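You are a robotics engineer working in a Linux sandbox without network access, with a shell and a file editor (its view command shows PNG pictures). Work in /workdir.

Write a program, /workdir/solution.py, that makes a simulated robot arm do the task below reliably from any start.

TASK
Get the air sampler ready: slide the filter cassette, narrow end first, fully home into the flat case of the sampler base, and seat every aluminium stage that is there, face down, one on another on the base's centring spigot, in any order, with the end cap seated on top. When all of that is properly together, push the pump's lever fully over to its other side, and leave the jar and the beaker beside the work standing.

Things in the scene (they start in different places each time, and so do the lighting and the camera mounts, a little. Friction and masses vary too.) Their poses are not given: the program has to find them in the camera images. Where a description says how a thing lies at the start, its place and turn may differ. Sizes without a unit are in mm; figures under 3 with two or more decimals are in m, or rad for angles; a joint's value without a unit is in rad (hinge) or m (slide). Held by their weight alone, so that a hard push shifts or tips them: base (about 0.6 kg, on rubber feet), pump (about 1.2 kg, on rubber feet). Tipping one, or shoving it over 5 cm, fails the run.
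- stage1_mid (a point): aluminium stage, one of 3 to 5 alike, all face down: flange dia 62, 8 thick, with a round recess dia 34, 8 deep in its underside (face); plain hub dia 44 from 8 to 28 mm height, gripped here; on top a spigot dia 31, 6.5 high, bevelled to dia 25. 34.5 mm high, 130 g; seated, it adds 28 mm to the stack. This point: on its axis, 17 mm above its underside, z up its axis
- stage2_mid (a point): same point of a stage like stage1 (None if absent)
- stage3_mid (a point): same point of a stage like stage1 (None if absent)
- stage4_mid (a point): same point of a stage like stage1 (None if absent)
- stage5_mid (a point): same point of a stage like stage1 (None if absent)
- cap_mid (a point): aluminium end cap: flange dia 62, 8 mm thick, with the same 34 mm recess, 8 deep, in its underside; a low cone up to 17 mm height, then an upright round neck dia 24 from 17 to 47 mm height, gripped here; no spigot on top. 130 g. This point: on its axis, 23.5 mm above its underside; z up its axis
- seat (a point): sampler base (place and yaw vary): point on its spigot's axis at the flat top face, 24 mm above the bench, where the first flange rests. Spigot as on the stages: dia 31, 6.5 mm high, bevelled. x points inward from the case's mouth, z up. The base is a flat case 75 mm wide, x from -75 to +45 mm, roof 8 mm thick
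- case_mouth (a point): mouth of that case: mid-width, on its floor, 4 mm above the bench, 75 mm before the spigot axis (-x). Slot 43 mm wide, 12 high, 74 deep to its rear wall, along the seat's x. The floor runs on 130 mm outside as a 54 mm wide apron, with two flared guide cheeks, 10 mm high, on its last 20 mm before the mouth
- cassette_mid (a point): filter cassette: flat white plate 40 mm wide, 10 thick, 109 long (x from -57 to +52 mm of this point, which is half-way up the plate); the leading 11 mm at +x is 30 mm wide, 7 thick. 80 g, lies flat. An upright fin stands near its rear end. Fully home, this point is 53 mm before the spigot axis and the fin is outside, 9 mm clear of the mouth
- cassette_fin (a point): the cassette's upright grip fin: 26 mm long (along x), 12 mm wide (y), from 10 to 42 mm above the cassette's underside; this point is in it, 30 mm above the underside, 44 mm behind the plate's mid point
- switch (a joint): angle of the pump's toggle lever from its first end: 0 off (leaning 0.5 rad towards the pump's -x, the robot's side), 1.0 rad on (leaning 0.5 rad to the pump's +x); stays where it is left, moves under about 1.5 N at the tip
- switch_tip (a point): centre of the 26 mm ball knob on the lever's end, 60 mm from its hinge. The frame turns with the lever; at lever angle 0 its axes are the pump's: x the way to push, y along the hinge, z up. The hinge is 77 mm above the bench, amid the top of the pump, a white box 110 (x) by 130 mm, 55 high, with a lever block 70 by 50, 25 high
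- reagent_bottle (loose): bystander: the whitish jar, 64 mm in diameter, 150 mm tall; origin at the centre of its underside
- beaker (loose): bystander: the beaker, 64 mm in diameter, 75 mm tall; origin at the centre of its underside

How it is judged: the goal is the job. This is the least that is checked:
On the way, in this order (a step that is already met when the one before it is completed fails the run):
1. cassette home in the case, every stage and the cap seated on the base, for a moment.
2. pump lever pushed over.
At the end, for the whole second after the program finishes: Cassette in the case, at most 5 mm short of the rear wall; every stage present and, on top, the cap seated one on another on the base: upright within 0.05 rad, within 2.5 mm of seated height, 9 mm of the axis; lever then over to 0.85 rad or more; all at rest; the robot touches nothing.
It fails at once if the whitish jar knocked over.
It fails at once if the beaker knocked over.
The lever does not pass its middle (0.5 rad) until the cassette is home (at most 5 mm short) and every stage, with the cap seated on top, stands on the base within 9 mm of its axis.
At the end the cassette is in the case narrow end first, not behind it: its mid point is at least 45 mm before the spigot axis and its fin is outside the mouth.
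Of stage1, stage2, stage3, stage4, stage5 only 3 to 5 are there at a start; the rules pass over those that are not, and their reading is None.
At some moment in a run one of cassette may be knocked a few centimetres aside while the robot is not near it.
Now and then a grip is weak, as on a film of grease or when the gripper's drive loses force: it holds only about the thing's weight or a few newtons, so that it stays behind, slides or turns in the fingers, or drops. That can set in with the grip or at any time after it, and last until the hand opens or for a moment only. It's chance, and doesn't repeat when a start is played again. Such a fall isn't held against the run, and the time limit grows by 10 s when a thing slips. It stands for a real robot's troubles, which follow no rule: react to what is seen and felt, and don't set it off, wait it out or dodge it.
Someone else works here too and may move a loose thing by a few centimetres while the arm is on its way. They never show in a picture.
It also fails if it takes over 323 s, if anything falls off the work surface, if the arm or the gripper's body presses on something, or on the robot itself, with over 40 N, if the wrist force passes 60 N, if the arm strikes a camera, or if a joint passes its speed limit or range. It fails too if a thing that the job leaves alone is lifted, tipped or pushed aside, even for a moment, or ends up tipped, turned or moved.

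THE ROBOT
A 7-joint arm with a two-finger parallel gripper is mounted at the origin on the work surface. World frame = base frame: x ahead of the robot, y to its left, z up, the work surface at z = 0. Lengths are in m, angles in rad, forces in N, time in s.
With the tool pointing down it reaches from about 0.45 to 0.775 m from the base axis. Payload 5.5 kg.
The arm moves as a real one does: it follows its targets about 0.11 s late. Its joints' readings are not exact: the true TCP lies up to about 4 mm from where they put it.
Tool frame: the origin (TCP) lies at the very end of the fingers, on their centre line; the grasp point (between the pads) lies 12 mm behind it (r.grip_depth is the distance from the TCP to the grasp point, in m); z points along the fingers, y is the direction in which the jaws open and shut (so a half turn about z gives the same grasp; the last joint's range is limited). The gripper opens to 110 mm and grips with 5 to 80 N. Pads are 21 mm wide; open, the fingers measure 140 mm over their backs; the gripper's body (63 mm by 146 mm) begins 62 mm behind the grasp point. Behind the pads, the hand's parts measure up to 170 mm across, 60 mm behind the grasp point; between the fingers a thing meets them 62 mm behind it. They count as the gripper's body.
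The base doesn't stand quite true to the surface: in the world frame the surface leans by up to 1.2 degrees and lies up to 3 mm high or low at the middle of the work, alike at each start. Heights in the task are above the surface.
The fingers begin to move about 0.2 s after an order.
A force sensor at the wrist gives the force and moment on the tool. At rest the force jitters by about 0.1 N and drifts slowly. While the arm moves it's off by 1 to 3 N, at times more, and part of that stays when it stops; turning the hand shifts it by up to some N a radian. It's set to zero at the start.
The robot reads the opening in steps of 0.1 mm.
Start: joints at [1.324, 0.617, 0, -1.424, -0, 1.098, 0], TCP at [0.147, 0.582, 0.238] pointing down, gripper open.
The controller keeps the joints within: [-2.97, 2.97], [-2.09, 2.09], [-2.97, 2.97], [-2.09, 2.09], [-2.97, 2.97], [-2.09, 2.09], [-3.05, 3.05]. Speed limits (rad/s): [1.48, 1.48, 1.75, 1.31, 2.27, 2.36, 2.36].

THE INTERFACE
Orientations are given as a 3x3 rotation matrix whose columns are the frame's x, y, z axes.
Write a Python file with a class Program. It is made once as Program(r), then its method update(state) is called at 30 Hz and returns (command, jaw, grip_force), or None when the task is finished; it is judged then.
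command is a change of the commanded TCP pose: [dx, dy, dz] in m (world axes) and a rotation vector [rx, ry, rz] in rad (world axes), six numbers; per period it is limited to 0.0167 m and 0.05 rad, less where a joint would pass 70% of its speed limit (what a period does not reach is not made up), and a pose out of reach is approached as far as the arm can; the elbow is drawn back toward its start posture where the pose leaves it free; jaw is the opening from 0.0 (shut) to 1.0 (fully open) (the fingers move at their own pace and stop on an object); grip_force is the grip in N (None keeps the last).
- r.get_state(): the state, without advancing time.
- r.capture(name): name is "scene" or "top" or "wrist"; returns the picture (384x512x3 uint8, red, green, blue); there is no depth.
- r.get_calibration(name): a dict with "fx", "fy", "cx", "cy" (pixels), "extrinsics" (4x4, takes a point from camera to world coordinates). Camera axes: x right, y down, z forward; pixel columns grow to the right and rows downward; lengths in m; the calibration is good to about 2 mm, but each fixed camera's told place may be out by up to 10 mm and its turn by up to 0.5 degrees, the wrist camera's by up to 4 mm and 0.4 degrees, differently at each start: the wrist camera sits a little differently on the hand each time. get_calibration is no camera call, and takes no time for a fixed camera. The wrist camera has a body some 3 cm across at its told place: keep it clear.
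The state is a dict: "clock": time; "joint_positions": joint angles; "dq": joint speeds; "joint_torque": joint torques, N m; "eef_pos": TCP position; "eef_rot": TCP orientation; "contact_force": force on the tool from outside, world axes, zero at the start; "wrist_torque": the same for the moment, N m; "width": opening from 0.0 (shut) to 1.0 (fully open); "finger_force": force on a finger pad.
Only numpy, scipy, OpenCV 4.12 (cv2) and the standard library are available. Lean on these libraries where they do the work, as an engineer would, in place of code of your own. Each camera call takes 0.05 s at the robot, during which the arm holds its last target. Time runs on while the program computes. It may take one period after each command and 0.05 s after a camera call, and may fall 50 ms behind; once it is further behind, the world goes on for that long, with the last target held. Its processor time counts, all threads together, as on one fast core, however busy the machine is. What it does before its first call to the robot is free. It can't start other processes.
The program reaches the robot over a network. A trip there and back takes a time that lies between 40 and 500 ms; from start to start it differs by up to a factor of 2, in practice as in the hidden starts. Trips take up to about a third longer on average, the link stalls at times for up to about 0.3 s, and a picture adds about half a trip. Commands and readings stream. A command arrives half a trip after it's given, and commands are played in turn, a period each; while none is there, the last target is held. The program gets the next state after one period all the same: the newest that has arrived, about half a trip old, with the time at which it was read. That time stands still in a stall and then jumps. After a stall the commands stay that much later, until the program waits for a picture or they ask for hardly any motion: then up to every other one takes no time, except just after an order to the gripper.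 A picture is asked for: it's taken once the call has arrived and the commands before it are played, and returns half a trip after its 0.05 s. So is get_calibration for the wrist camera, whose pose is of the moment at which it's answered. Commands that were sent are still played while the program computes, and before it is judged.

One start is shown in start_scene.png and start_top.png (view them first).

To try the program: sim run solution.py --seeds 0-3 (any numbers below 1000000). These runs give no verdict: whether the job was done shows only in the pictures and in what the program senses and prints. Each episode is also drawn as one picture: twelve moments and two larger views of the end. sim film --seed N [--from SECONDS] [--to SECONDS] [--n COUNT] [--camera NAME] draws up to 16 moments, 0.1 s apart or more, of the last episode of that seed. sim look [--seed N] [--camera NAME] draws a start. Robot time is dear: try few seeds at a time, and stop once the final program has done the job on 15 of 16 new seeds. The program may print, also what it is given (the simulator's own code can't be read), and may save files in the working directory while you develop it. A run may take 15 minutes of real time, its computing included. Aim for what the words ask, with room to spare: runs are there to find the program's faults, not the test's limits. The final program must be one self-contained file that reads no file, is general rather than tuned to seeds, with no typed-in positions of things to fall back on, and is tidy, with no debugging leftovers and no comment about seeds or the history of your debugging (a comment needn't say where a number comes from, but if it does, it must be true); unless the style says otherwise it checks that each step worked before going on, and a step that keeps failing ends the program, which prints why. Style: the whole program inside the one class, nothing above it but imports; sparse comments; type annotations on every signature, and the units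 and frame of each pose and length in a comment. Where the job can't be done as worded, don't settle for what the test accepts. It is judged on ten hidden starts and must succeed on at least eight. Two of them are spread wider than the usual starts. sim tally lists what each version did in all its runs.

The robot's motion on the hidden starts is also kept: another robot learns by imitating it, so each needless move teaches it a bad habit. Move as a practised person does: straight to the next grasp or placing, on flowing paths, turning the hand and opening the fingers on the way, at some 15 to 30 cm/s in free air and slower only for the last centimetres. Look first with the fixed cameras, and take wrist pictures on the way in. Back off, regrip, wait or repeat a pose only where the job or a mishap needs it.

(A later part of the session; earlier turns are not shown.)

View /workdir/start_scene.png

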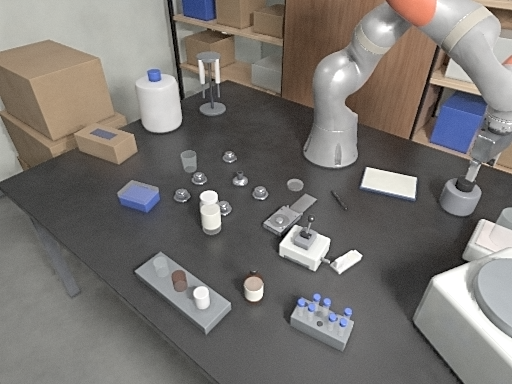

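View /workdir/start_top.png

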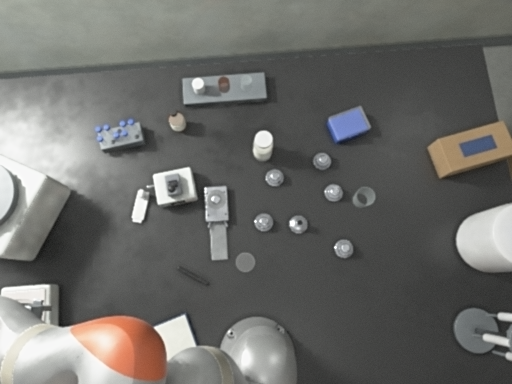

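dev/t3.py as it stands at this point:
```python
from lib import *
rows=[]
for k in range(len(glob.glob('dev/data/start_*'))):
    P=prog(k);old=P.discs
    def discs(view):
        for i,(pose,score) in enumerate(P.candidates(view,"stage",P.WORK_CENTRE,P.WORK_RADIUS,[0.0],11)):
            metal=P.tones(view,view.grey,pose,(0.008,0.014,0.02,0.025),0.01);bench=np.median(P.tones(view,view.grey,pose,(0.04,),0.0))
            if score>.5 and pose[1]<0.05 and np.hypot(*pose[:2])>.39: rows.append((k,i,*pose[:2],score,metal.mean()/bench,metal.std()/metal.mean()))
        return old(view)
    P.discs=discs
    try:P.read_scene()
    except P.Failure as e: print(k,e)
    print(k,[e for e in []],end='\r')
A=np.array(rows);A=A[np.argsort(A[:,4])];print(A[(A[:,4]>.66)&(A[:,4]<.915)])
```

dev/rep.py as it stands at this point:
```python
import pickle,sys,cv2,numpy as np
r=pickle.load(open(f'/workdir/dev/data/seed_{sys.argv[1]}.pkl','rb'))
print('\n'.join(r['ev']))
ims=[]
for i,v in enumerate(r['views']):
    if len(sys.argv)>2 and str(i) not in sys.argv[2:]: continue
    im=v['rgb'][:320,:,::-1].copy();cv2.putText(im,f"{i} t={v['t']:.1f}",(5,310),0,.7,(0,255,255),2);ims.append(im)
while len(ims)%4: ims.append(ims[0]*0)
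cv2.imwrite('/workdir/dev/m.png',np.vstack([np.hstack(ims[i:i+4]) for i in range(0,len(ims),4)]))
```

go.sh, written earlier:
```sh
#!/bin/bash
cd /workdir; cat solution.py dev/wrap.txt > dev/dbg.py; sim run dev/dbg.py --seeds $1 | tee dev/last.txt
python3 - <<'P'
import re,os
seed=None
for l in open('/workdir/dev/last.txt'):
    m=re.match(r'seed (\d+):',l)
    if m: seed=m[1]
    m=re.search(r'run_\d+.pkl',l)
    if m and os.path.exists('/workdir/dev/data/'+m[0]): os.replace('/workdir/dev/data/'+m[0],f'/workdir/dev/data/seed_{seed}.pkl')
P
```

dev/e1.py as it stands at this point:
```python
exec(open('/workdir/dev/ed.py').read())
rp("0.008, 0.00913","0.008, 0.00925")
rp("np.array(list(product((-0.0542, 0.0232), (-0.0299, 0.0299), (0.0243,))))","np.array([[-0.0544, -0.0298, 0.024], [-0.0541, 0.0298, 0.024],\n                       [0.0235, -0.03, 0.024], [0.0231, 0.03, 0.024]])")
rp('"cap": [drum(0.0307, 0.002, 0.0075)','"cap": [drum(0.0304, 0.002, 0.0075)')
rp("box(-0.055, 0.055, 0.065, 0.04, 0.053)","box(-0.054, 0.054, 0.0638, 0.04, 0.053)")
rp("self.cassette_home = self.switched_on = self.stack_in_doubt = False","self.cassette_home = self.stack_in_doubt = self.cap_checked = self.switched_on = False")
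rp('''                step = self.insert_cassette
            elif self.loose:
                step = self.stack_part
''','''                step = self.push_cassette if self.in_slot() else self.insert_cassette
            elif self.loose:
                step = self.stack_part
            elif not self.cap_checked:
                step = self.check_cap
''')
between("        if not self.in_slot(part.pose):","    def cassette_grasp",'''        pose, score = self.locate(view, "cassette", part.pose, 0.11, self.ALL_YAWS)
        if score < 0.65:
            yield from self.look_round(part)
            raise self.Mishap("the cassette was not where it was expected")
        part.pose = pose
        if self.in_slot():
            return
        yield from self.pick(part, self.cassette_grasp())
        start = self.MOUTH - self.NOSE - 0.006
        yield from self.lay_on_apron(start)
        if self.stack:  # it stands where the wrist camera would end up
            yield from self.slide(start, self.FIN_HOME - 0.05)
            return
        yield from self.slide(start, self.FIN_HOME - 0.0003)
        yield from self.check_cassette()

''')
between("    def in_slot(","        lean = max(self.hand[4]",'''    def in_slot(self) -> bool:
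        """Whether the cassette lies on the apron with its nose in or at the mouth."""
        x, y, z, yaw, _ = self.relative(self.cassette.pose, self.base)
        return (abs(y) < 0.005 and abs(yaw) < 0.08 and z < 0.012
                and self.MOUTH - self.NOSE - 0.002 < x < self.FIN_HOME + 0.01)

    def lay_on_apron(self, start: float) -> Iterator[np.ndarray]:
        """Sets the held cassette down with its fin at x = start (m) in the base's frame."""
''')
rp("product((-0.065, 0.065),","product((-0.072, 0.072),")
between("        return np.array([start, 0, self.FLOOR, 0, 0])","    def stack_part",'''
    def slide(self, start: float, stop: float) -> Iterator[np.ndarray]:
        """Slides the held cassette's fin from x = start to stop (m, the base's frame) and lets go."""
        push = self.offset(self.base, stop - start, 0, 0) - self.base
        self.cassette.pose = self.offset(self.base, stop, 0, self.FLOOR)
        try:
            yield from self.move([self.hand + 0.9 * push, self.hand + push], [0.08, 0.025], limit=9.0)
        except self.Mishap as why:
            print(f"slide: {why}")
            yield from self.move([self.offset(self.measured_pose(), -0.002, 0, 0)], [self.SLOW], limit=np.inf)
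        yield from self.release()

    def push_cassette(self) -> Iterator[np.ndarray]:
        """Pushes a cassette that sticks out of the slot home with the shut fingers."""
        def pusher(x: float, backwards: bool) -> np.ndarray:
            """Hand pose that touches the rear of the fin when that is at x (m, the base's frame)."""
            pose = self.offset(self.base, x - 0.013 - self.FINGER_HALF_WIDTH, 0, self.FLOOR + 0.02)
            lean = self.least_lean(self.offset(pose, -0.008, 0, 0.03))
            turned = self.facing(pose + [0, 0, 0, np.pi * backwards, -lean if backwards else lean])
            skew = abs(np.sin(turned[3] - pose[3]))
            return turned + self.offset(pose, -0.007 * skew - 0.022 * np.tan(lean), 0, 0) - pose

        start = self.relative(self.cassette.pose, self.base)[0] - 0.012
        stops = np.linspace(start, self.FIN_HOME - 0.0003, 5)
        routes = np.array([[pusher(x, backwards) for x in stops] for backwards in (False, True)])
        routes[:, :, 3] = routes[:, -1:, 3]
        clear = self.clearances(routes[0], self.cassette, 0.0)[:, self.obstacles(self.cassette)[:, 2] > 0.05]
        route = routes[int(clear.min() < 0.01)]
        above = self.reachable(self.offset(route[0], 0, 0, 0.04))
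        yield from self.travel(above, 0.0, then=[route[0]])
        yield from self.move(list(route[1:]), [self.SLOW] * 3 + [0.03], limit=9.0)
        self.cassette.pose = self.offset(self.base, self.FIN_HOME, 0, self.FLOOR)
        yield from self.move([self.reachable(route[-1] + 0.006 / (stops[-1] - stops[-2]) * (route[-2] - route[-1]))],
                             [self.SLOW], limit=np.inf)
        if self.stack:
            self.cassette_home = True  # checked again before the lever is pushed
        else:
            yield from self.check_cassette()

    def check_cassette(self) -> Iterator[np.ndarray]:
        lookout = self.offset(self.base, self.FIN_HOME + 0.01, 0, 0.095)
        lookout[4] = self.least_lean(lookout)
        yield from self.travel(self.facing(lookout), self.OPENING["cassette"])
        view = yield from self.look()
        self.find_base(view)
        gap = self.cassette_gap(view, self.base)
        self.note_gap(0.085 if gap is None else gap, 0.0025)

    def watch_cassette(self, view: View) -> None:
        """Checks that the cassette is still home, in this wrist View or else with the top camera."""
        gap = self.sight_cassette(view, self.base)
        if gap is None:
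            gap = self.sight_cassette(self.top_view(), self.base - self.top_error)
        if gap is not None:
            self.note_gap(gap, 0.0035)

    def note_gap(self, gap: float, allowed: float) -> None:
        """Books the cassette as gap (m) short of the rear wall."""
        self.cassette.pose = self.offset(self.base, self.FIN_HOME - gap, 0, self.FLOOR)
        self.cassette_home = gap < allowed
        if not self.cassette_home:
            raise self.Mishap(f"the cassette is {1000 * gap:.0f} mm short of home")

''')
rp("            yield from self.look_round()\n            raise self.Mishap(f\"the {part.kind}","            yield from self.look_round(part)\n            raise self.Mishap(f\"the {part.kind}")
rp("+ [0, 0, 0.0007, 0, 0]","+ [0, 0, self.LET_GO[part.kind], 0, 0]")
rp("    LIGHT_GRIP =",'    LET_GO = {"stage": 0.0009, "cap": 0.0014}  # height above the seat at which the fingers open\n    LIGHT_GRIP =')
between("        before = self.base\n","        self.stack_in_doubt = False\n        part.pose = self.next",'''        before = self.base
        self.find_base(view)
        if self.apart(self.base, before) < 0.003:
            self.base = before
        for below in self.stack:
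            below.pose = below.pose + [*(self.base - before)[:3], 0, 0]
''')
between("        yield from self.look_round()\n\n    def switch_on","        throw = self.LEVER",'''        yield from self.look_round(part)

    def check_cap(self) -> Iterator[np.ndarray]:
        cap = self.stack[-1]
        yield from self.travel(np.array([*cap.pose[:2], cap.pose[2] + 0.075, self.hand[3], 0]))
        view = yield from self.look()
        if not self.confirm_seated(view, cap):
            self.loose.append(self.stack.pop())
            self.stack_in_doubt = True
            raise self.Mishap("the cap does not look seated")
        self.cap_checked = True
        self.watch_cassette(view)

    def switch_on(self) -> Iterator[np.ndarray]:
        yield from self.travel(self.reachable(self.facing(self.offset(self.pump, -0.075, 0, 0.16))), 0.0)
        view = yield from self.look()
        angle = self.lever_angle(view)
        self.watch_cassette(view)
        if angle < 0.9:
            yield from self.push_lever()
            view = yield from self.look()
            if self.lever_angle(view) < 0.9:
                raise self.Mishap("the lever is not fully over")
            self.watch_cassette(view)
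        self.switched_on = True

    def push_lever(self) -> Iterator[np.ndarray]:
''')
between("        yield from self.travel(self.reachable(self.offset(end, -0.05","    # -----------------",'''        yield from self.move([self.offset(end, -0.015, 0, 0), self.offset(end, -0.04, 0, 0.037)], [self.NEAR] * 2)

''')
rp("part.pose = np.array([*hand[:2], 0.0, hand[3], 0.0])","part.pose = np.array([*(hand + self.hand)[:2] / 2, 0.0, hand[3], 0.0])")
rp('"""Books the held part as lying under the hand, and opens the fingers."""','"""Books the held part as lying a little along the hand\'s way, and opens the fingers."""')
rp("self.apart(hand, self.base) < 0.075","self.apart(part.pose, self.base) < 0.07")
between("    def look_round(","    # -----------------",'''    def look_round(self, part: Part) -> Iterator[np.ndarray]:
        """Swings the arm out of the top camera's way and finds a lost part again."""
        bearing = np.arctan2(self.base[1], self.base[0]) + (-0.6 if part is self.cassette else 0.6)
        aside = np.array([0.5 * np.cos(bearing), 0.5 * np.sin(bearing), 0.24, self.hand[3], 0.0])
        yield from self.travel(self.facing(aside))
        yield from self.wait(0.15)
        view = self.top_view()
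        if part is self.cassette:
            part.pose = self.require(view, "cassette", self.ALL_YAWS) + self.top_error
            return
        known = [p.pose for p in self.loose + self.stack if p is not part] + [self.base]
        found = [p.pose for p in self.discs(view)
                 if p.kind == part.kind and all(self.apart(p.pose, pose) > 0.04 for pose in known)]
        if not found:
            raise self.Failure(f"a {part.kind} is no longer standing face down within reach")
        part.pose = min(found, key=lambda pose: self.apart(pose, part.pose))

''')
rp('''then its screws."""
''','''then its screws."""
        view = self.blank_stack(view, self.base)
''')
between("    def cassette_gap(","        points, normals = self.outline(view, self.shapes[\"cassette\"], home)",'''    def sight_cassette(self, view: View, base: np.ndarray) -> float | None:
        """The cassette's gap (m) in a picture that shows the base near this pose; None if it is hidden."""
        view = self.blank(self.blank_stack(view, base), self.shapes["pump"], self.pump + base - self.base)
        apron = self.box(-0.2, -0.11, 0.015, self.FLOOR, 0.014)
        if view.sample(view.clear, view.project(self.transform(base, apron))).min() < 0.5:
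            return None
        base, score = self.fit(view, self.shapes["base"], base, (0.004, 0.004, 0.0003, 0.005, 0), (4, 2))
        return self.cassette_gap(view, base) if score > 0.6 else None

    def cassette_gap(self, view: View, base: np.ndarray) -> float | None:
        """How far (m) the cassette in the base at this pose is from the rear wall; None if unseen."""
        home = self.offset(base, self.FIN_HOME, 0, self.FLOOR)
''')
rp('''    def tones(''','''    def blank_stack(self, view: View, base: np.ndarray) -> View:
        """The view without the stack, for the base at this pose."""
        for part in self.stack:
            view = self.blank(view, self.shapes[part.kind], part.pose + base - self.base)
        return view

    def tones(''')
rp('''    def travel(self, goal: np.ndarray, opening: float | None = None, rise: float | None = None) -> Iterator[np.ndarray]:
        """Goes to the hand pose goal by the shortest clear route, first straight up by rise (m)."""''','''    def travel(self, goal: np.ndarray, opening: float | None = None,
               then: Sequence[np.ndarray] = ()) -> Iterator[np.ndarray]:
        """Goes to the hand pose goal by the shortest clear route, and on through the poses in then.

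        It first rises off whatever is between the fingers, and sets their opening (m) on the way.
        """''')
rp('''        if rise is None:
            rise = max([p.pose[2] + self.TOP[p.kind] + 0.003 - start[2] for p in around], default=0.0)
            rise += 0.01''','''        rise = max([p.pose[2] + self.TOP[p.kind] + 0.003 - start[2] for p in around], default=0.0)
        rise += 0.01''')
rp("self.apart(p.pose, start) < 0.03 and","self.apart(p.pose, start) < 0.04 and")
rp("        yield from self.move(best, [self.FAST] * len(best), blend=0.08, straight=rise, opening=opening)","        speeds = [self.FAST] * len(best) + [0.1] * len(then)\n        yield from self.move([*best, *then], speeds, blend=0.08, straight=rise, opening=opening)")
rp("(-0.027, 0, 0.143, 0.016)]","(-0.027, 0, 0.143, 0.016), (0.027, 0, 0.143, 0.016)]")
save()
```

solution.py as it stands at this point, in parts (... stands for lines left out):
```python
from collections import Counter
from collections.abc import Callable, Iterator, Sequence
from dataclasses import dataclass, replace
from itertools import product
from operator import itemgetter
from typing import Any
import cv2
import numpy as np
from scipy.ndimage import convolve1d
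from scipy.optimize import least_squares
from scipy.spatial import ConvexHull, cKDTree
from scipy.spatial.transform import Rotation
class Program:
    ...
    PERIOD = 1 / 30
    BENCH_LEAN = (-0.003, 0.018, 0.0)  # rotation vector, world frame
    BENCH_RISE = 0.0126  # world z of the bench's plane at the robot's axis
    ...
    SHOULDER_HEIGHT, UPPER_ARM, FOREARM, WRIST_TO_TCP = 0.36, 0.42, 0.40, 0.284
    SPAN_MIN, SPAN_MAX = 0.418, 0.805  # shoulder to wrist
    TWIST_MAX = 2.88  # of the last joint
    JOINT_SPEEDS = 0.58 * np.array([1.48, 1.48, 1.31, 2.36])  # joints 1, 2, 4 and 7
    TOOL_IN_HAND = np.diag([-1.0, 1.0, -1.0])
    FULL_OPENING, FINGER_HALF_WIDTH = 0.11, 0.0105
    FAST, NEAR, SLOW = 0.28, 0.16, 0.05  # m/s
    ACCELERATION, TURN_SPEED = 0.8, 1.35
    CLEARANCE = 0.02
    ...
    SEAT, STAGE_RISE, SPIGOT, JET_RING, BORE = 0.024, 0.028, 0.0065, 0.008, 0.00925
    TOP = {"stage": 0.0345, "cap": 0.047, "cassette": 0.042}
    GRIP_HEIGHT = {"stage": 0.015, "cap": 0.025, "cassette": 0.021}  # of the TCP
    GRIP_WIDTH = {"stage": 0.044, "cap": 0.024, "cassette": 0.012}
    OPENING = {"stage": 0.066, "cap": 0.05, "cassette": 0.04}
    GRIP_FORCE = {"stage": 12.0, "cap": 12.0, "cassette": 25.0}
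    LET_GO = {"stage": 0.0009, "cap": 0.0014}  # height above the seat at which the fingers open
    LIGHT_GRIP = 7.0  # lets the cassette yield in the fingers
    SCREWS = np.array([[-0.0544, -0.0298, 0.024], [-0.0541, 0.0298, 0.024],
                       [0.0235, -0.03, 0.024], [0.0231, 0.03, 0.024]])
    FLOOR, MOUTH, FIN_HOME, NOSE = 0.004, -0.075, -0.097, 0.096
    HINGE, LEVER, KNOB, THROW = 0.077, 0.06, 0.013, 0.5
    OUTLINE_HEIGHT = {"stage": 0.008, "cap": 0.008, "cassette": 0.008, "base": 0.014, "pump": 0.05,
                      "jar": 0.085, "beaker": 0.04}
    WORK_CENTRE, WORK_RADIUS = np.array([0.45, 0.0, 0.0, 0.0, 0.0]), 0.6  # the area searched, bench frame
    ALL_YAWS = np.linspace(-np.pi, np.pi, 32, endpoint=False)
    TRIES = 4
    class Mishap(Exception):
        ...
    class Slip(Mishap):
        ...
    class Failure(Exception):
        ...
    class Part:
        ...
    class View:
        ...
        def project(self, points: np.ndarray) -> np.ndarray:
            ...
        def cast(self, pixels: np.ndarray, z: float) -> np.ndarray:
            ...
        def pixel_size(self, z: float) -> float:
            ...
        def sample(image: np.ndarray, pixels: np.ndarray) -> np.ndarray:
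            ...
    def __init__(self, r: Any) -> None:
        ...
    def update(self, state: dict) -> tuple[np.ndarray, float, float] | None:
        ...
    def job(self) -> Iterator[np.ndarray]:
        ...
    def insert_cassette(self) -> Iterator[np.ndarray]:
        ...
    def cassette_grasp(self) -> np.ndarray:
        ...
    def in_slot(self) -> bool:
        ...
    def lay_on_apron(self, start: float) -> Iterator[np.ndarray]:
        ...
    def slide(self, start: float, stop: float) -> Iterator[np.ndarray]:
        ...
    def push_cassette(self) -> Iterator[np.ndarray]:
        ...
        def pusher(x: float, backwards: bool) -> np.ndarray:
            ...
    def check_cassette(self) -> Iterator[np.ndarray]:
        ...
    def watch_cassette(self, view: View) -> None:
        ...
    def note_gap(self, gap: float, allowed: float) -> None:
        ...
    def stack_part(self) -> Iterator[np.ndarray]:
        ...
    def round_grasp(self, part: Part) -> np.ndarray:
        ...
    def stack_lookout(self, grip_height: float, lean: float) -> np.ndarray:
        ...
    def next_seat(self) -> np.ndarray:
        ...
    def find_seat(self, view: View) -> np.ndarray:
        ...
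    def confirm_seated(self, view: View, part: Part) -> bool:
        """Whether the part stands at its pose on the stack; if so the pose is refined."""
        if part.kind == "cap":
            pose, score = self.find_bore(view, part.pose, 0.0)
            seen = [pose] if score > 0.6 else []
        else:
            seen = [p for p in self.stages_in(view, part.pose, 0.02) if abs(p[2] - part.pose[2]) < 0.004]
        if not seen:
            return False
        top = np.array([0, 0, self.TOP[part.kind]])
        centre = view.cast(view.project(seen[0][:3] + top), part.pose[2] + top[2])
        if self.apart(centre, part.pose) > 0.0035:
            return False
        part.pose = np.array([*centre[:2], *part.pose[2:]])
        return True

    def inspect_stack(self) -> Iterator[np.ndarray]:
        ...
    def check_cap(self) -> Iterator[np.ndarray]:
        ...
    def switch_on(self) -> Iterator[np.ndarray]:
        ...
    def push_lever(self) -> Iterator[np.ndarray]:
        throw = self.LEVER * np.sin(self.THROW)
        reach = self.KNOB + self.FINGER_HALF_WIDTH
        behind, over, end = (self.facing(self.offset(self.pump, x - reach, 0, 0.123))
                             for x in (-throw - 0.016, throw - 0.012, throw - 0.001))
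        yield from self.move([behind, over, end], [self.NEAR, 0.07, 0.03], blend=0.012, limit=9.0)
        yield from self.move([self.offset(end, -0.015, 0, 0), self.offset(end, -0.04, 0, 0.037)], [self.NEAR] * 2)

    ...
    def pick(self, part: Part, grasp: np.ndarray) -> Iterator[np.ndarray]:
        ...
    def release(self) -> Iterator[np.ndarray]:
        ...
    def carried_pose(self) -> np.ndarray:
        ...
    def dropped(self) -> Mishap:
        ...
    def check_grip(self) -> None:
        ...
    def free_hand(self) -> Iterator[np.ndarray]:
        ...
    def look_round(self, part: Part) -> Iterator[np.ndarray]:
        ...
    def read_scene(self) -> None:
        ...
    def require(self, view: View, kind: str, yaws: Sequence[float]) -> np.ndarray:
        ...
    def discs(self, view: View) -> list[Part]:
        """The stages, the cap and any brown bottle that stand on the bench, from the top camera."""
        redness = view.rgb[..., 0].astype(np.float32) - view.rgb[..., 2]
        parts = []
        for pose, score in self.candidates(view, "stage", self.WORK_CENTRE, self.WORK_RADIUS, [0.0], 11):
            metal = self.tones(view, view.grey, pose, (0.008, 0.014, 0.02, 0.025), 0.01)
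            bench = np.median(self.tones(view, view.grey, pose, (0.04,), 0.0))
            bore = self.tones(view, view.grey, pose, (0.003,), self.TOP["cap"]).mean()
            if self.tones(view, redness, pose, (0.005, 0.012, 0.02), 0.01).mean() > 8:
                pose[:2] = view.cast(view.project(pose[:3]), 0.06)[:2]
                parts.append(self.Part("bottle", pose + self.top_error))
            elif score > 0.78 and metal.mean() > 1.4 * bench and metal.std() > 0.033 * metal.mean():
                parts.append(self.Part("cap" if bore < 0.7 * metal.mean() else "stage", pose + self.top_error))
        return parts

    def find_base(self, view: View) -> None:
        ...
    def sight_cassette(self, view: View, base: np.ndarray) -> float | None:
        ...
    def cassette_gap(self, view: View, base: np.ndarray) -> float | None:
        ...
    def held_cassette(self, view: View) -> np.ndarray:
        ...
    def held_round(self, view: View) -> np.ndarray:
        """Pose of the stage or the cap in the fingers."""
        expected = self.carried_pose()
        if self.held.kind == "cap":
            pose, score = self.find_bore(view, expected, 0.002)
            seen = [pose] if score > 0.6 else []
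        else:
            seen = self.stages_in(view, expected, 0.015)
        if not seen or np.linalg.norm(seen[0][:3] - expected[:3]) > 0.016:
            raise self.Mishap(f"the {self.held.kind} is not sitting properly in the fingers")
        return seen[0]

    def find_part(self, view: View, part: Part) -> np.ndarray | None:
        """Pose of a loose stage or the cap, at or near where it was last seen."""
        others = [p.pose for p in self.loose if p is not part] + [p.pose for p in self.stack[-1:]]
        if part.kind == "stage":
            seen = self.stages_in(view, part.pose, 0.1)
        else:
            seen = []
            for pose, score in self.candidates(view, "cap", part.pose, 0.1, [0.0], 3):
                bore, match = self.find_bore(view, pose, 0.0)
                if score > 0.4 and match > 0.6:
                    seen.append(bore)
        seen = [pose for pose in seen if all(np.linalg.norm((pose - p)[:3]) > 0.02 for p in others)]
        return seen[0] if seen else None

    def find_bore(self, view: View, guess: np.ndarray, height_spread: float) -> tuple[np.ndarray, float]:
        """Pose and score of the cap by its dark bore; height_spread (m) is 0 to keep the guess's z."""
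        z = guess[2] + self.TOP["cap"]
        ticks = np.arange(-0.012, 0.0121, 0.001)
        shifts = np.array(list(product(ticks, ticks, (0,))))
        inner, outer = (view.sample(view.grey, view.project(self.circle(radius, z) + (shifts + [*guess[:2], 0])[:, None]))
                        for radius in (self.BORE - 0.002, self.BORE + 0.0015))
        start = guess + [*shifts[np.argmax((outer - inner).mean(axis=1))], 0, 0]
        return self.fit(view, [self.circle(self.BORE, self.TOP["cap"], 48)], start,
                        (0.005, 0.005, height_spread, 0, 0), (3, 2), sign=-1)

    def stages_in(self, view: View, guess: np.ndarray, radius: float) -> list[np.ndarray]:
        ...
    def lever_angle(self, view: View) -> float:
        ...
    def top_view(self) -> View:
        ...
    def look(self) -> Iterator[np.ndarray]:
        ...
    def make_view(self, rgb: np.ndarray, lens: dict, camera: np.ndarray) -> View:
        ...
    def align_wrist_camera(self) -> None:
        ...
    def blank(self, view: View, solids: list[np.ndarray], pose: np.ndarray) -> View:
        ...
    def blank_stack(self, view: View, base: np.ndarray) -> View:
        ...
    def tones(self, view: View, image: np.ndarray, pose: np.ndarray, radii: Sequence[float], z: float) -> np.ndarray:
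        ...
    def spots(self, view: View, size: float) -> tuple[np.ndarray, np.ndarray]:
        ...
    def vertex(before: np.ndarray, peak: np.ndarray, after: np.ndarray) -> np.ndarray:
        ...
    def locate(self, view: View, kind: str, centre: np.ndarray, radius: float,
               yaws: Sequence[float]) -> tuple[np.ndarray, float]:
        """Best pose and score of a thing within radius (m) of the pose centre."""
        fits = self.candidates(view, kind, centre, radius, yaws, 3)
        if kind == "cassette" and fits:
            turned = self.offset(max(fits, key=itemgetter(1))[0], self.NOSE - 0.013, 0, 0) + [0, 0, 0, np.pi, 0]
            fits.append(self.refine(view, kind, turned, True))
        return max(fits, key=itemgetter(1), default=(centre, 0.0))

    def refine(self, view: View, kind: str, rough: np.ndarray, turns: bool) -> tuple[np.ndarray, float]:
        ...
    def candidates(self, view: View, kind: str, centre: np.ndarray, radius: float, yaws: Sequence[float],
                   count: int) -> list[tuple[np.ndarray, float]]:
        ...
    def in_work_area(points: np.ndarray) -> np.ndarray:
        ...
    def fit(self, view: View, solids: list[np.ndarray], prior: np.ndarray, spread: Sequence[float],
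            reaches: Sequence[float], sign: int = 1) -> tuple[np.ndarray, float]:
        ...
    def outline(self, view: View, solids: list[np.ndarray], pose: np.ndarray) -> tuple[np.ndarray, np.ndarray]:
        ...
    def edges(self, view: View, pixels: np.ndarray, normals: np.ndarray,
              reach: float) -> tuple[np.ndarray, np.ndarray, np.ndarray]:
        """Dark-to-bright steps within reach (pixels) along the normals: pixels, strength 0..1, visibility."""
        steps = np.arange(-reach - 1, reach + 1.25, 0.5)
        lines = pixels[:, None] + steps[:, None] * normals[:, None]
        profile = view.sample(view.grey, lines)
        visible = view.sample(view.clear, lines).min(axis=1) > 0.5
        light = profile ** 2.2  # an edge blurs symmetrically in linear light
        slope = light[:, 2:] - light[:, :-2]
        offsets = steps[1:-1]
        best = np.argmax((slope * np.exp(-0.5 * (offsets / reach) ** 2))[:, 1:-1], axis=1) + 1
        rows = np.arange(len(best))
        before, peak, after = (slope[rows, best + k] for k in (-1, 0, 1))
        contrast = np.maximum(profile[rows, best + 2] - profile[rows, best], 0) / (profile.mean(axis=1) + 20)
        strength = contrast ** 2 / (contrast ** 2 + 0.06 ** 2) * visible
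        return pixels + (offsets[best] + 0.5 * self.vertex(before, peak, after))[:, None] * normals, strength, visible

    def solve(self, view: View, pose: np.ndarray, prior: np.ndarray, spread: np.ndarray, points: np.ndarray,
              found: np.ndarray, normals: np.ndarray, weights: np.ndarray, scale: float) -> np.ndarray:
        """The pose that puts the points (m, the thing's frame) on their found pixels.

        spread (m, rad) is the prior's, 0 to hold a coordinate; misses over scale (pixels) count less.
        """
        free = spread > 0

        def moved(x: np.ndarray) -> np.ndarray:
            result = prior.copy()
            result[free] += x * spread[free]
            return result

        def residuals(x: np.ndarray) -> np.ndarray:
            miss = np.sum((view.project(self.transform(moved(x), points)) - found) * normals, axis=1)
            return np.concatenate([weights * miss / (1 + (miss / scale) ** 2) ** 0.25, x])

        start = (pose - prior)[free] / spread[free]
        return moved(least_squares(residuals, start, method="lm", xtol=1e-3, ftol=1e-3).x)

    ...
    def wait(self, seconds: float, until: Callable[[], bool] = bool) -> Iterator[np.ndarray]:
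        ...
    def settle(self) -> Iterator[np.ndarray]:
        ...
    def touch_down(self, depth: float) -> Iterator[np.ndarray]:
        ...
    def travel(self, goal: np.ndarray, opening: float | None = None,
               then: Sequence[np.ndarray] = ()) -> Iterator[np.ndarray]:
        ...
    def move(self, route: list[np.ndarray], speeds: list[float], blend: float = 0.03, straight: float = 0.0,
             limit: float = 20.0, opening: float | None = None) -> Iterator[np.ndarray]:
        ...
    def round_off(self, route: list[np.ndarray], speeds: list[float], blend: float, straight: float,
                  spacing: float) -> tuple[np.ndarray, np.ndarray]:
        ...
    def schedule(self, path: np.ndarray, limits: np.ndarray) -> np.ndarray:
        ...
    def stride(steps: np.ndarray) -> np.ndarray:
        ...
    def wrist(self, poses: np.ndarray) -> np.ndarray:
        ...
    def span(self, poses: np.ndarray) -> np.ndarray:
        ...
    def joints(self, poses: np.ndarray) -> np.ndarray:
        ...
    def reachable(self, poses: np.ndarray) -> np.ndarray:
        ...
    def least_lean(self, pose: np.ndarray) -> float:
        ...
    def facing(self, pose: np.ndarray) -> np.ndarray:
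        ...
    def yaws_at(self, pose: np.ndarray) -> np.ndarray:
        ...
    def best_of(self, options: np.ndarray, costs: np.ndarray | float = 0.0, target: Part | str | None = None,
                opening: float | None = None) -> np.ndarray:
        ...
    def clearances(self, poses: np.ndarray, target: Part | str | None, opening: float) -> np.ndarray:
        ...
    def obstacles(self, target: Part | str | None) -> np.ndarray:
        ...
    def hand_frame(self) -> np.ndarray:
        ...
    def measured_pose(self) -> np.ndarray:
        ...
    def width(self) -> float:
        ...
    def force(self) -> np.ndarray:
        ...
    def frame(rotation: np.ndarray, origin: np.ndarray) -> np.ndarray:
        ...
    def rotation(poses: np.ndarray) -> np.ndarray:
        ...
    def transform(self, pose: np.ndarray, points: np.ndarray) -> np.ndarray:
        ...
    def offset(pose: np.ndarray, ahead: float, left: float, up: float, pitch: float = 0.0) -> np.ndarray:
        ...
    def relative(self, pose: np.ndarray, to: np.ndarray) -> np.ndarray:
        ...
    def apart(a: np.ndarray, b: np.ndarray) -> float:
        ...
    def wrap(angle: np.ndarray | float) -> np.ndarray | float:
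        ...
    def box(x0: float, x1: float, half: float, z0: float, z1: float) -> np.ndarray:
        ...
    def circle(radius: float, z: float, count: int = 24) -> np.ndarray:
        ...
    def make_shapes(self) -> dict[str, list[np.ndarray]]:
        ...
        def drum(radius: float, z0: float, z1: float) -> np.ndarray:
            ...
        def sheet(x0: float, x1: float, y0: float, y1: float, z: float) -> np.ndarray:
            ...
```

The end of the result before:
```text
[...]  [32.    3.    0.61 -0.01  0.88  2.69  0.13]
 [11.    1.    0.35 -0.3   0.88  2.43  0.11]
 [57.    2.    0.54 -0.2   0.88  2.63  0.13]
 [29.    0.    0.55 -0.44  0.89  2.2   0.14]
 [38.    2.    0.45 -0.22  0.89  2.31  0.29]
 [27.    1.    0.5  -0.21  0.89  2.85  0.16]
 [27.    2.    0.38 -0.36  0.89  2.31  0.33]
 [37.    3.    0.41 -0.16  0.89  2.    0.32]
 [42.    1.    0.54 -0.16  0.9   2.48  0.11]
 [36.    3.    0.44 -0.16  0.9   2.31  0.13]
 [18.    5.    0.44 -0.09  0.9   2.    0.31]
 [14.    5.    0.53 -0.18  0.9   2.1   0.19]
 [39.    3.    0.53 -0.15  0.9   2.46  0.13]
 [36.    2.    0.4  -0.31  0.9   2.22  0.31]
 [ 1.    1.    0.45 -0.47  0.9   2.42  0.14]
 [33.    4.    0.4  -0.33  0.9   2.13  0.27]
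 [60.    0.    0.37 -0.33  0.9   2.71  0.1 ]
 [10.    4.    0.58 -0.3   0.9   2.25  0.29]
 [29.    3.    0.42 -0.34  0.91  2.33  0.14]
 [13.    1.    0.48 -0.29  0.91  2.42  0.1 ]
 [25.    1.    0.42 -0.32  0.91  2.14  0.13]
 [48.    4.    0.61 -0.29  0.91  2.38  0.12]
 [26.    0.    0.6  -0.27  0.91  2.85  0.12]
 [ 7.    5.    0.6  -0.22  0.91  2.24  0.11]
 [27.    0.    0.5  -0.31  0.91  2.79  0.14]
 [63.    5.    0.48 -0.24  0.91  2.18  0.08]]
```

```bash
cd /workdir; cat > dev/e1.py <<'E'
exec(open('/workdir/dev/ed.py').read())
between("        light = profile ** 2.2","    def solve(",'''        slope = profile[:, 2:] - profile[:, :-2]
        offsets, rows = steps[1:-1], np.arange(len(pixels))
        best = np.argmax((slope * np.exp(-0.5 * (offsets / reach) ** 2))[:, 1:-2], axis=1) + 1
        contrast = np.maximum(slope[rows, best], 0) / (profile.mean(axis=1) + 20)
        strength = contrast ** 2 / (contrast ** 2 + 0.06 ** 2) * visible
        light = profile ** 2.2  # in which an edge blurs evenly to both sides
        slope = light[:, 2:] - light[:, :-2]
        best += slope[rows, best + 1] > slope[rows, best]
        offset = offsets[best] + 0.5 * self.vertex(*(slope[rows, best + k] for k in (-1, 0, 1)))
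        return pixels + offset[:, None] * normals, strength, visible

''')
rp("score > 0.78 and metal.mean() > 1.4 * bench","score > 0.72 and metal.mean() > 1.5 * bench")
save()
E
python3 dev/e1.py; OMP_NUM_THREADS=1 python3 dev/t3.py | tr '\r' '\n' | grep -v '\[\]$'; dev/go.sh 1-3;  for s in 1 3; do echo == $s; python3 dev/rep.py $s | tail -32 ; done
```

```text
[[33.    6.    0.54 -0.4   0.66  1.34  0.26]
 [ 5.    2.    0.57 -0.31  0.88  2.52  0.14]
 [14.    4.    0.66 -0.26  0.88  1.78  0.33]
 [29.    0.    0.55 -0.44  0.88  2.2   0.14]
 [16.    4.    0.61 -0.18  0.88  2.03  0.36]
 [27.    1.    0.5  -0.21  0.89  2.85  0.16]
 [22.    3.    0.41 -0.1   0.9   2.64  0.1 ]
 [ 1.    1.    0.45 -0.47  0.9   2.42  0.14]
 [14.    5.    0.53 -0.18  0.91  2.09  0.19]
 [39.    2.    0.4  -0.37  0.91  2.61  0.14]
 [29.    3.    0.42 -0.34  0.91  2.33  0.14]
 [62.    3.    0.64 -0.16  0.91  2.71  0.09]
 [18.    2.    0.62 -0.32  0.91  2.45  0.13]
 [42.    1.    0.54 -0.16  0.91  2.47  0.11]
 [63.    5.    0.48 -0.24  0.91  2.17  0.08]
 [50.    1.    0.35 -0.29  0.91  2.31  0.12]
 [25.    5.    0.56 -0.35  0.91  2.09  0.32]
 [26.    0.    0.6  -0.27  0.91  2.85  0.12]]
seed 1: ran (73.46 s, 0.42 s of it while the program computed)
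  peaks (forces smoothed over 0.04 s; joint_speed as a share of its limit): {'wrist_N': 15.79, 'joint_speed': 0.6}; upsets: ['cassette knocked at 38.6 s']
  printed:
    run_21431103.pkl
    stack_part: the stage slipped from the fingers
    stack_part: the stage slipped from the fingers
    check_cap: the cassette is 14 mm short of home
    Done: cassette home, 5 stages and the cap seated, pump on
seed 2: ran (65.38 s, 0.45 s of it while the program computed)
  peaks (forces smoothed over 0.04 s; joint_speed as a share of its limit): {'wrist_N': 5.9, 'joint_speed': 0.54}; upsets: ['cassette was moved 19 mm at 2.2 s', 'cassette knocked at 45.7 s']
  printed:
    run_22928919.pkl
    Done: cassette home, 5 stages and the cap seated, pump on
seed 3: ran (70.33 s, 0.56 s of it while the program computed)
  peaks (forces smoothed over 0.04 s; joint_speed as a share of its limit): {'wrist_N': 22.83, 'joint_speed': 0.58}; upsets: ['cassette was moved 25 mm at 2.2 s', 'cassette knocked at 39.2 s']
  printed:
    run_24286369.pkl
    check_cap: the cassette is 43 mm short of home
    switch_on: the hand met resistance
    Done: cassette home, 5 stages and the cap seated, pump on
seed 1 drawn, picture: /workdir/pics/film_75_1.png
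seed 2 drawn, picture: /workdir/pics/film_75_2.png
seed 3 drawn, picture: /workdir/pics/film_75_3.png
3 run
== 1
45.2   MISHAP [ 557.3 -222.5   98.8   84.8    0. ] [0.2 0.9 0.4] 1.0
45.2   release [ 557.3 -222.5   98.8   84.8    0. ] F [0.2 0.9 0.4]
46.5 look 14 [ 568.2 -277.4   80.    84.8    0. ] lag [-0.  0. -0.]
46.5   part stage (array([ 569.9, -284.9,    0.6]), 'd', array([ 1.7, -7.5,  0.6]))
47.8   picked [ 569.9 -284.9   15.6   84.8    0. ] 43.5
49.9 look 15 [511.1  10.8 191.   84.8   0. ] lag [-0. -0. -0.]
49.9   held stage d [ 0.3  0.3 -0.2] inhand [  0.3   0.3 -15.2]
49.9   seated True [-0.3 -0. ] axis [-0.8  0.1] [array([-0.3,  0. ,  0.6])]
51.0   release [516.5  70.2 152.   84.8   0. ] F [ 0.   0.2 -1. ]
53.6 look 16 [ 577.5 -166.4   89.9   99.8    0. ] lag [-0.  0. -0.]
53.6   part cap (array([ 578. , -167.3,   -0.1]), 'd', array([ 0.5, -0.8, -0. ]))
54.9   picked [ 578.  -167.3   24.9   99.8    0. ] 23.6
56.9 look 17 [526.5  11.4 229.   99.8   0. ] lag [-0.  -0.  -0.1]
56.9   held cap d [1.6 0.4 2.3] inhand [  1.6   0.4 -22.7]
56.9   seated True [-0.5 -0.1] axis [-1.2  0. ] [array([-0.5, -0.1,  0.5])]
58.6   release [516.5  68.9 188.1  99.8   0. ] F [-2.  -0.2 16.1]
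60.2 look 18 [526.   11.3 234.   99.8   0. ] lag [-0.   0.1 -0. ]
60.2   base [516.8  69.3  -0.6  10.2   0. ] d [-0.2 -1.1 -0.6  0.   0. ]
60.2   seated True [ 0.5 -1.8] axis [-0.7 -1.8] 0.8997931026252055
61.2 look 19 [516.3  68.6 239.   99.8   0. ] lag [ 0. -0.  0.]
61.2   seated True [-0.1  0.7] axis [-0.8 -1.2] 0.8539325982195528
61.2   gap 14.0
61.2   MISHAP [516.3  68.6 239.   99.8   0. ] [0.1 0.1 0.3] 50.0
61.2   release [516.3  68.6 239.   99.8   0. ] F [0.1 0.1 0.3]
69.2 look 20 [571.1 266.6 159.6 -18.    0. ] lag [-0. -0. -0.]
69.2   locate pump [642.7 244.4   0.5 -18.1   0. ] 0.84
69.2   lever -0.02 [642.7 244.4   0.5 -18.1   0. ] d [ 0.3  1.   0.8 -0.1  0. ]
69.2 top 21
71.9 look 22 [608.7 255.5 160.5 -18.1   0. ] lag [0.1 0.  0. ]
71.9   locate pump [642.8 244.    0.5 -18.2   0. ] 0.88
71.9   lever 0.96 [642.8 244.    0.5 -18.2   0. ] d [ 0.1 -0.5  0.  -0.2  0. ]
71.9 top 23
== 3
48.8 look 14 [ 540.1 -283.6   90.    61.6    0. ] lag [-0.  0.  0.]
48.8   part cap (array([ 537.5, -281.7,    0.3]), 'd', array([-2.6,  1.9,  0.3]))
50.0   picked [ 537.5 -281.7   25.3   61.6    0. ] 23.6
52.1 look 15 [596.2 -19.4 229.7  61.6   0. ] lag [-0.1 -0.  -0.1]
52.1   held cap d [1.9 0.6 3. ] inhand [  1.9   0.6 -22. ]
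52.1   seated True [-0.2 -0. ] axis [-0.7 -0.1] [array([-0.2, -0. , -0.1])]
53.8   release [624.1  31.4 188.1  61.6   0. ] F [-2.6 -0.  22.5]
55.3 look 16 [596.  -19.4 234.7  61.6   0. ] lag [0. 0. 0.]
55.3   base [624.4  33.3   1.3   1.7   0. ] d [-0.8 -0.2  0.6 -0.1  0. ]
55.3   seated True [-0.3 -1.9] axis [-1. -2.] 0.9411718753729156
56.3 look 17 [624.2  31.5 239.7  61.6   0. ] lag [-0. -0. -0.]
56.3   seated True [0.1 0.4] axis [-0.9 -1.6] 0.9506613091649831
56.3   gap 42.8
56.3   MISHAP [624.2  31.5 239.7  61.6   0. ] [ 0.2 -0.1 -0.2] 50.0
56.3   release [624.2  31.5 239.7  61.6   0. ] F [ 0.2 -0.1 -0.2]
63.7 look 18 [603.5 247.3 159.7 -32.3   0. ] lag [-0. -0. -0.]
63.7   locate pump [667.  205.4   1.2 -33.    0. ] 0.85
63.7   lever -0.01 [667.  205.4   1.2 -33.    0. ] d [ 0.1 -1.9  1.5 -0.7  0. ]
63.7 top 19
63.7   gap -1.6
64.6   MISHAP [635.8 225.6 124.2 -33.    0. ] [-6.7  3.3  6.2] 0.5
65.0   release [623.1 233.7 124.9 -33.    0. ] F [ 0.1 -0.1  0. ]
65.9 look 20 [604.1 246.2 161.2 -33.    0. ] lag [ 0.1  0.  -0. ]
65.9   locate pump [666.8 205.4   1.2 -32.8   0. ] 0.87
65.9   lever 0.24 [666.8 205.4   1.2 -32.8   0. ] d [-0.2  0.1  0.   0.2  0. ]
65.9 top 21
65.9   gap -1.6
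68.8 look 22 [636.7 224.8 161.2 -32.8   0. ] lag [0. 0. 0.]
68.8   locate pump [667.2 205.3   1.3 -32.6   0. ] 0.89
68.8   lever 0.97 [667.2 205.3   1.3 -32.6   0. ] d [ 0.4 -0.1  0.1  0.1  0. ]
68.8 top 23
68.8   gap -1.3
```

```bash
cd /workdir; python3 dev/rep.py 1 19 20 21 22 >/dev/null; cp dev/m.png dev/m1.png; python3 dev/rep.py 3 17 18 19 22 > /dev/null; python3 -c "
import cv2,numpy as np
cv2.imwrite('dev/m.png',np.vstack([cv2.imread('dev/m1.png'),cv2.imread('dev/m.png')]))"; sim film --seed 1 --from 61 --to 70 --n 16
```

View /workdir/dev/m.png

```text
picture: /workdir/pics/part_1_1.png
```

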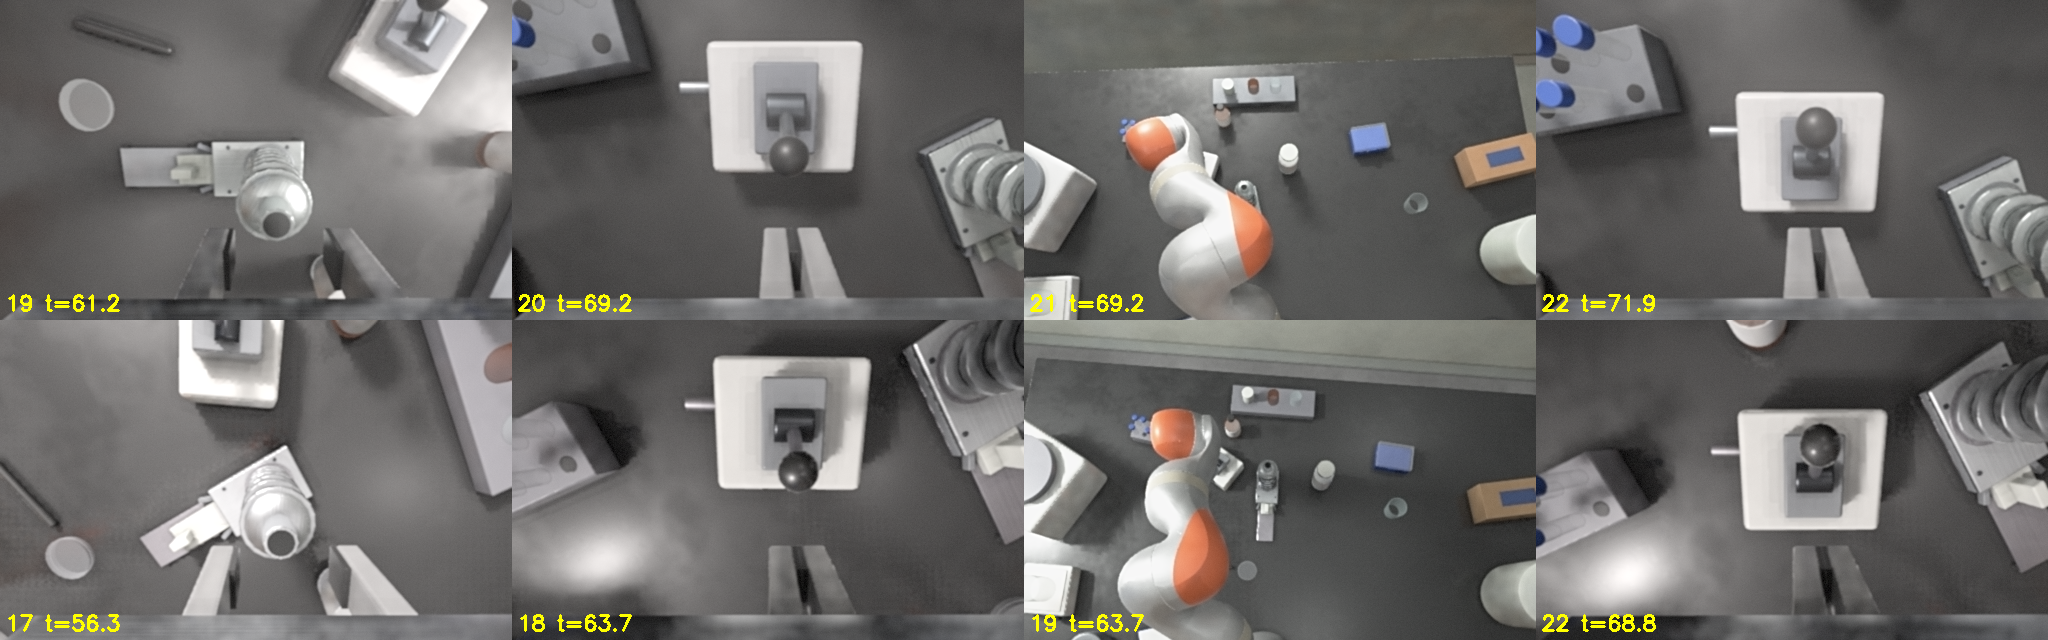

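```bash
cd /workdir; cat > dev/e1.py <<'E'
exec(open('/workdir/dev/ed.py').read())
rp('''            self.cassette_home = True  # checked again before the lever is pushed
''','''            self.cassette_home, self.cap_checked = True, False  # that check takes in the cassette too
''')
rp("self.hand[3], 0]))\n        view = yield from self.look()\n        if not self.confirm_seated(view, cap)","self.hand[3], 0]), self.OPENING[\"cap\"])\n        view = yield from self.look()\n        if not self.confirm_seated(view, cap)")
between("    def watch_cassette(","    def note_gap",'''    def watch_cassette(self, view: View) -> None:
        """Checks that the cassette is still home, in this wrist View or else with the top camera."""
        gap = self.sight_cassette(view, self.base)
        if gap is None:
            gap = self.sight_cassette(self.top_view(), self.base - self.top_error)
        if gap is not None:
            self.note_gap(gap, 0.0035)

''')
rp("apron = self.box(-0.2, -0.11, 0.015, self.FLOOR, 0.014)","apron = self.box(-0.135, -0.11, 0.01, self.FLOOR, 0.014)")
between("        throw = self.LEVER * np.sin","    # -----------------",'''        """Pushes the knob along its arc with the shut fingers, and draws back to look at it."""
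        reach, below = self.KNOB + self.FINGER_HALF_WIDTH, 0.008
        arc = [self.facing(self.offset(self.pump, self.LEVER * np.sin(lean) - reach, 0,
                                       self.HINGE + self.LEVER * np.cos(lean) - below))
               for lean in np.linspace(-self.THROW, self.THROW - 0.015, 6)]
        behind = self.offset(arc[0], -0.015, 0, 0)
        yield from self.move([behind, *arc], [self.NEAR, 0.04, 0.05, 0.07, 0.07, 0.07, 0.04], blend=0.01, limit=14.0)
        back = [self.offset(arc[-1], -0.015, 0, 0.002), self.offset(arc[-1], -0.045, 0, 0.038)]
        yield from self.move(back, [self.NEAR] * 2)

''')
rp('''            pose, score = self.find_bore(view, expected, 0.002)
            seen = [pose] if score > 0.6 else []
''','''            # The bore gives a direction only: take any shift to be a slide along the fingers.
            pose, score = self.find_bore(view, expected)
            ray = pose[:3] + [0, 0, self.TOP["cap"]] - view.camera[:3, 3]
            ahead = self.rotation(self.hand)[:, 0]
            seen = [pose + [*(ray * ((expected - pose)[:3] @ ahead) / (ray @ ahead)), 0, 0]] if score > 0.5 else []
''')
rp("self.find_bore(view, part.pose, 0.0)","self.find_bore(view, part.pose)")
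rp("self.find_bore(view, pose, 0.0)","self.find_bore(view, pose)")
rp(''', height_spread: float) -> tuple[np.ndarray, float]:
        """Pose and score of the cap by its dark bore; height_spread (m) is 0 to keep the guess's z."""''',''') -> tuple[np.ndarray, float]:
        """Pose and score of the cap by its dark bore, at the height of the pose guess."""''')
rp("(0.005, 0.005, height_spread, 0, 0)","(0.005, 0.005, 0, 0, 0)")
rp("0.008, 0.00925","0.008, 0.0093")
rp('"cap": 0.0014}','"cap": 0.0012}')
save()
E
python3 dev/e1.py; sed -i 's/s.find_bore(v,b,0.)/s.find_bore(v,b)/' dev/wrap.txt; dev/go.sh 5-10 | grep -v -e drawn -e run_ -e printed;  for s in 5 6 7 8 9 10; do echo == $s; python3 dev/rep.py $s | grep -e 'held cap' -e heldcas -e gap -e touch -e MISHAP -e lever -e ' top' | cut -c1-90; done
```

```text
seed 5: ran (55.16 s, 0.36 s of it while the program computed)
  peaks (forces smoothed over 0.04 s; joint_speed as a share of its limit): {'wrist_N': 14.23, 'joint_speed': 0.58}; upsets: ['cassette knocked at 25.5 s']
    Done: cassette home, 4 stages and the cap seated, pump on
seed 6: ran (60.53 s, 0.29 s of it while the program computed)
  peaks (forces smoothed over 0.04 s; joint_speed as a share of its limit): {'wrist_N': 13.78, 'joint_speed': 0.56}; upsets: ['cassette knocked at 15.5 s']
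    Done: cassette home, 5 stages and the cap seated, pump on
seed 7: ran (76.06 s, 0.36 s of it while the program computed)
  peaks (forces smoothed over 0.04 s; joint_speed as a share of its limit): {'wrist_N': 13.97, 'joint_speed': 0.58}; upsets: ['cassette knocked at 13.2 s']
    stack_part: the stage slipped from the fingers
    check_cap: the cassette is 51 mm short of home
    Done: cassette home, 5 stages and the cap seated, pump on
seed 8: ran (63.72 s, 0.72 s of it while the program computed)
  peaks (forces smoothed over 0.04 s; joint_speed as a share of its limit): {'wrist_N': 12.66, 'joint_speed': 0.58}; upsets: ['cassette was moved 16 mm at 2.9 s', 'cassette knocked at 26.6 s']
    stack_part: the stage slipped from the fingers
    stack_part: the fingers closed to 56 mm on the stage
    Done: cassette home, 4 stages and the cap seated, pump on
seed 9: ran (61.72 s, 0.62 s of it while the program computed)
  peaks (forces smoothed over 0.04 s; joint_speed as a share of its limit): {'wrist_N': 13.89, 'joint_speed': 0.58}; upsets: ['cassette was moved 22 mm at 2.5 s', 'cassette knocked at 44.5 s']
    stack_part: the stage slipped from the fingers
    check_cap: the cassette is 14 mm short of home
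    Done: cassette home, 4 stages and the cap seated, pump on
seed 10: ran (54.26 s, 0.46 s of it while the program computed)
  peaks (forces smoothed over 0.04 s; joint_speed as a share of its limit): {'wrist_N': 13.41, 'joint_speed': 0.58}
    stack_part: the stage slipped from the fingers
    Done: cassette home, 3 stages and the cap seated, pump on
6 run
== 5
0.0 top 0
6.3   heldcas d [-0.8  0.2 -0.1  0.   0.1]
7.7   touch dz -0.3 [ 0.5 -0.4  0.4]
10.6   gap -0.1
46.2   held cap d [-0.   0.3 -0. ] inhand [ -0.    0.3 -25. ]
48.5 top 15
50.6   lever 0.42 [628.2 239.1   1.1 -15.9   0. ] d [-3.4  2.   1.7  0.1  0. ]
50.6 top 17
50.6   gap -4.0
53.6   lever 0.97 [628.5 239.1   0.9 -15.8   0. ] d [ 0.3  0.  -0.2  0.   0. ]
53.6 top 19
53.6   gap -4.0
== 6
0.1 top 0
6.4   heldcas d [-0.   0.5 -0.9 -0.1 -0.2]
8.4   touch dz -2.97 [-0.4 -0.7  3.1]
11.2   gap 0.5
50.9   held cap d [ 0.   0.3 -1. ] inhand [  0.    0.3 -26. ]
53.6   gap 0.2
55.8   lever 0.01 [608.3 288.9   1.    2.5   0. ] d [ 3.  -0.6  1.3 -0.7  0. ]
55.8 top 18
55.8   gap 1.1
58.9   lever 0.97 [608.6 288.8   1.3   2.6   0. ] d [ 0.3 -0.1  0.3  0.1  0. ]
58.9 top 20
58.9   gap 1.7
== 7
0.1 top 0
6.6   heldcas d [-0.2  0.6 -0.3  0.  -0. ]
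8.7   touch dz -2.8 [ 0.1 -0.9  0. ]
11.7   gap 0.5
38.5   MISHAP [ 561.4 -213.7   80.    68.9    0. ] [ 1.4 -1.4 -0.1] 1.0
60.5   held cap d [-0.   0.5 -1.6] inhand [  0.    0.5 -26.6]
63.2   gap 50.9
63.2   MISHAP [640.7 171.6 239.8  98.9   0. ] [-0.   0.2 -0.1] 50.0
68.6   gap 1.7
71.8   lever 0.0 [452.6 365.2   0.5   3.    0. ] d [-0.3 -1.1  1.1 -0.3  0. ]
71.8   gap 0.5
74.7   lever 0.96 [452.9 365.2   0.6   3.1   0. ] d [ 0.2 -0.   0.1  0.2  0. ]
74.7   gap 0.5
== 8
0.1 top 0
6.8   heldcas d [-0.   0.1 -0.9 -0.1 -0.5]
9.1   touch dz -4.13 [-0.   1.1  1.2]
12.0   gap -0.1
37.6   MISHAP [ 540.  -166.2  115.3   66.2    0. ] [-1.4  0.6 -0.8] 29.4
41.7   MISHAP [ 547.1 -175.2   37.3   66.2    0. ] [0.  0.2 0.1] 55.9
54.2   held cap d [ 0.   0.  -0.9] inhand [  0.    0.  -25.9]
56.7   gap -0.4
59.0   lever -0.01 [632.8 225.1   1.8 -33.7   0. ] d [-1.5 -2.   2.  -0.8  0. ]
59.0 top 18
59.0   gap -4.0
62.0   lever 0.97 [633.2 225.    1.6 -33.6   0. ] d [ 0.3 -0.1 -0.2  0.2  0. ]
62.0 top 20
62.0   gap -4.0
== 9
0.1 top 0
5.9   heldcas d [-0.4  0.3 -0.3  0.1 -1. ]
8.1   touch dz -3.97 [-1.  -0.5  2.7]
10.8   gap -0.4
27.2   MISHAP [ 423.2 -175.8   69.9   51.2    0. ] [ 0.4 -2.1 -0.3] 1.2
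47.4   held cap d [-0.   0.1 -0.3] inhand [ -0.    0.1 -25.3]
49.7   gap 13.7
49.7   MISHAP [605.6  81.2 211.9  96.2   0. ] [-0.2 -0.  -0.2] 50.0
54.1   gap -0.4
57.1   lever -0.03 [595.2 360.9   0.8   7.3   0. ] d [-1.7 -1.5  1.4  0.   0. ]
57.1 top 18
57.1   gap -4.0
60.2   lever 0.97 [595.2 360.9   0.7   7.3   0. ] d [ 0.   0.  -0.1  0.1  0. ]
60.2 top 20
60.2   gap -4.0
== 10
0.1 top 0
6.0   heldcas d [-0.2  0.5 -0.8 -0.2 -0.5]
8.4   touch dz -4.13 [0.5 0.1 0.4]
11.4   gap 0.2
15.9   MISHAP [ 534.2 -253.6   85.7   76.6    0. ] [ 1.  -2.6  0.8] 0.9
45.5   held cap d [ 0.   0.2 -0.6] inhand [  0.    0.2 -25.6]
47.8 top 14
49.9   lever -0.01 [554.9 383.9   0.7  18.8   0. ] d [-2.  -1.3  1.3  0.1  0. ]
49.9   gap 0.5
52.8   lever 0.97 [554.6 383.6   1.6  18.9   0. ] d [-0.4 -0.3  0.8  0.1  0. ]
52.8   gap 1.1
```

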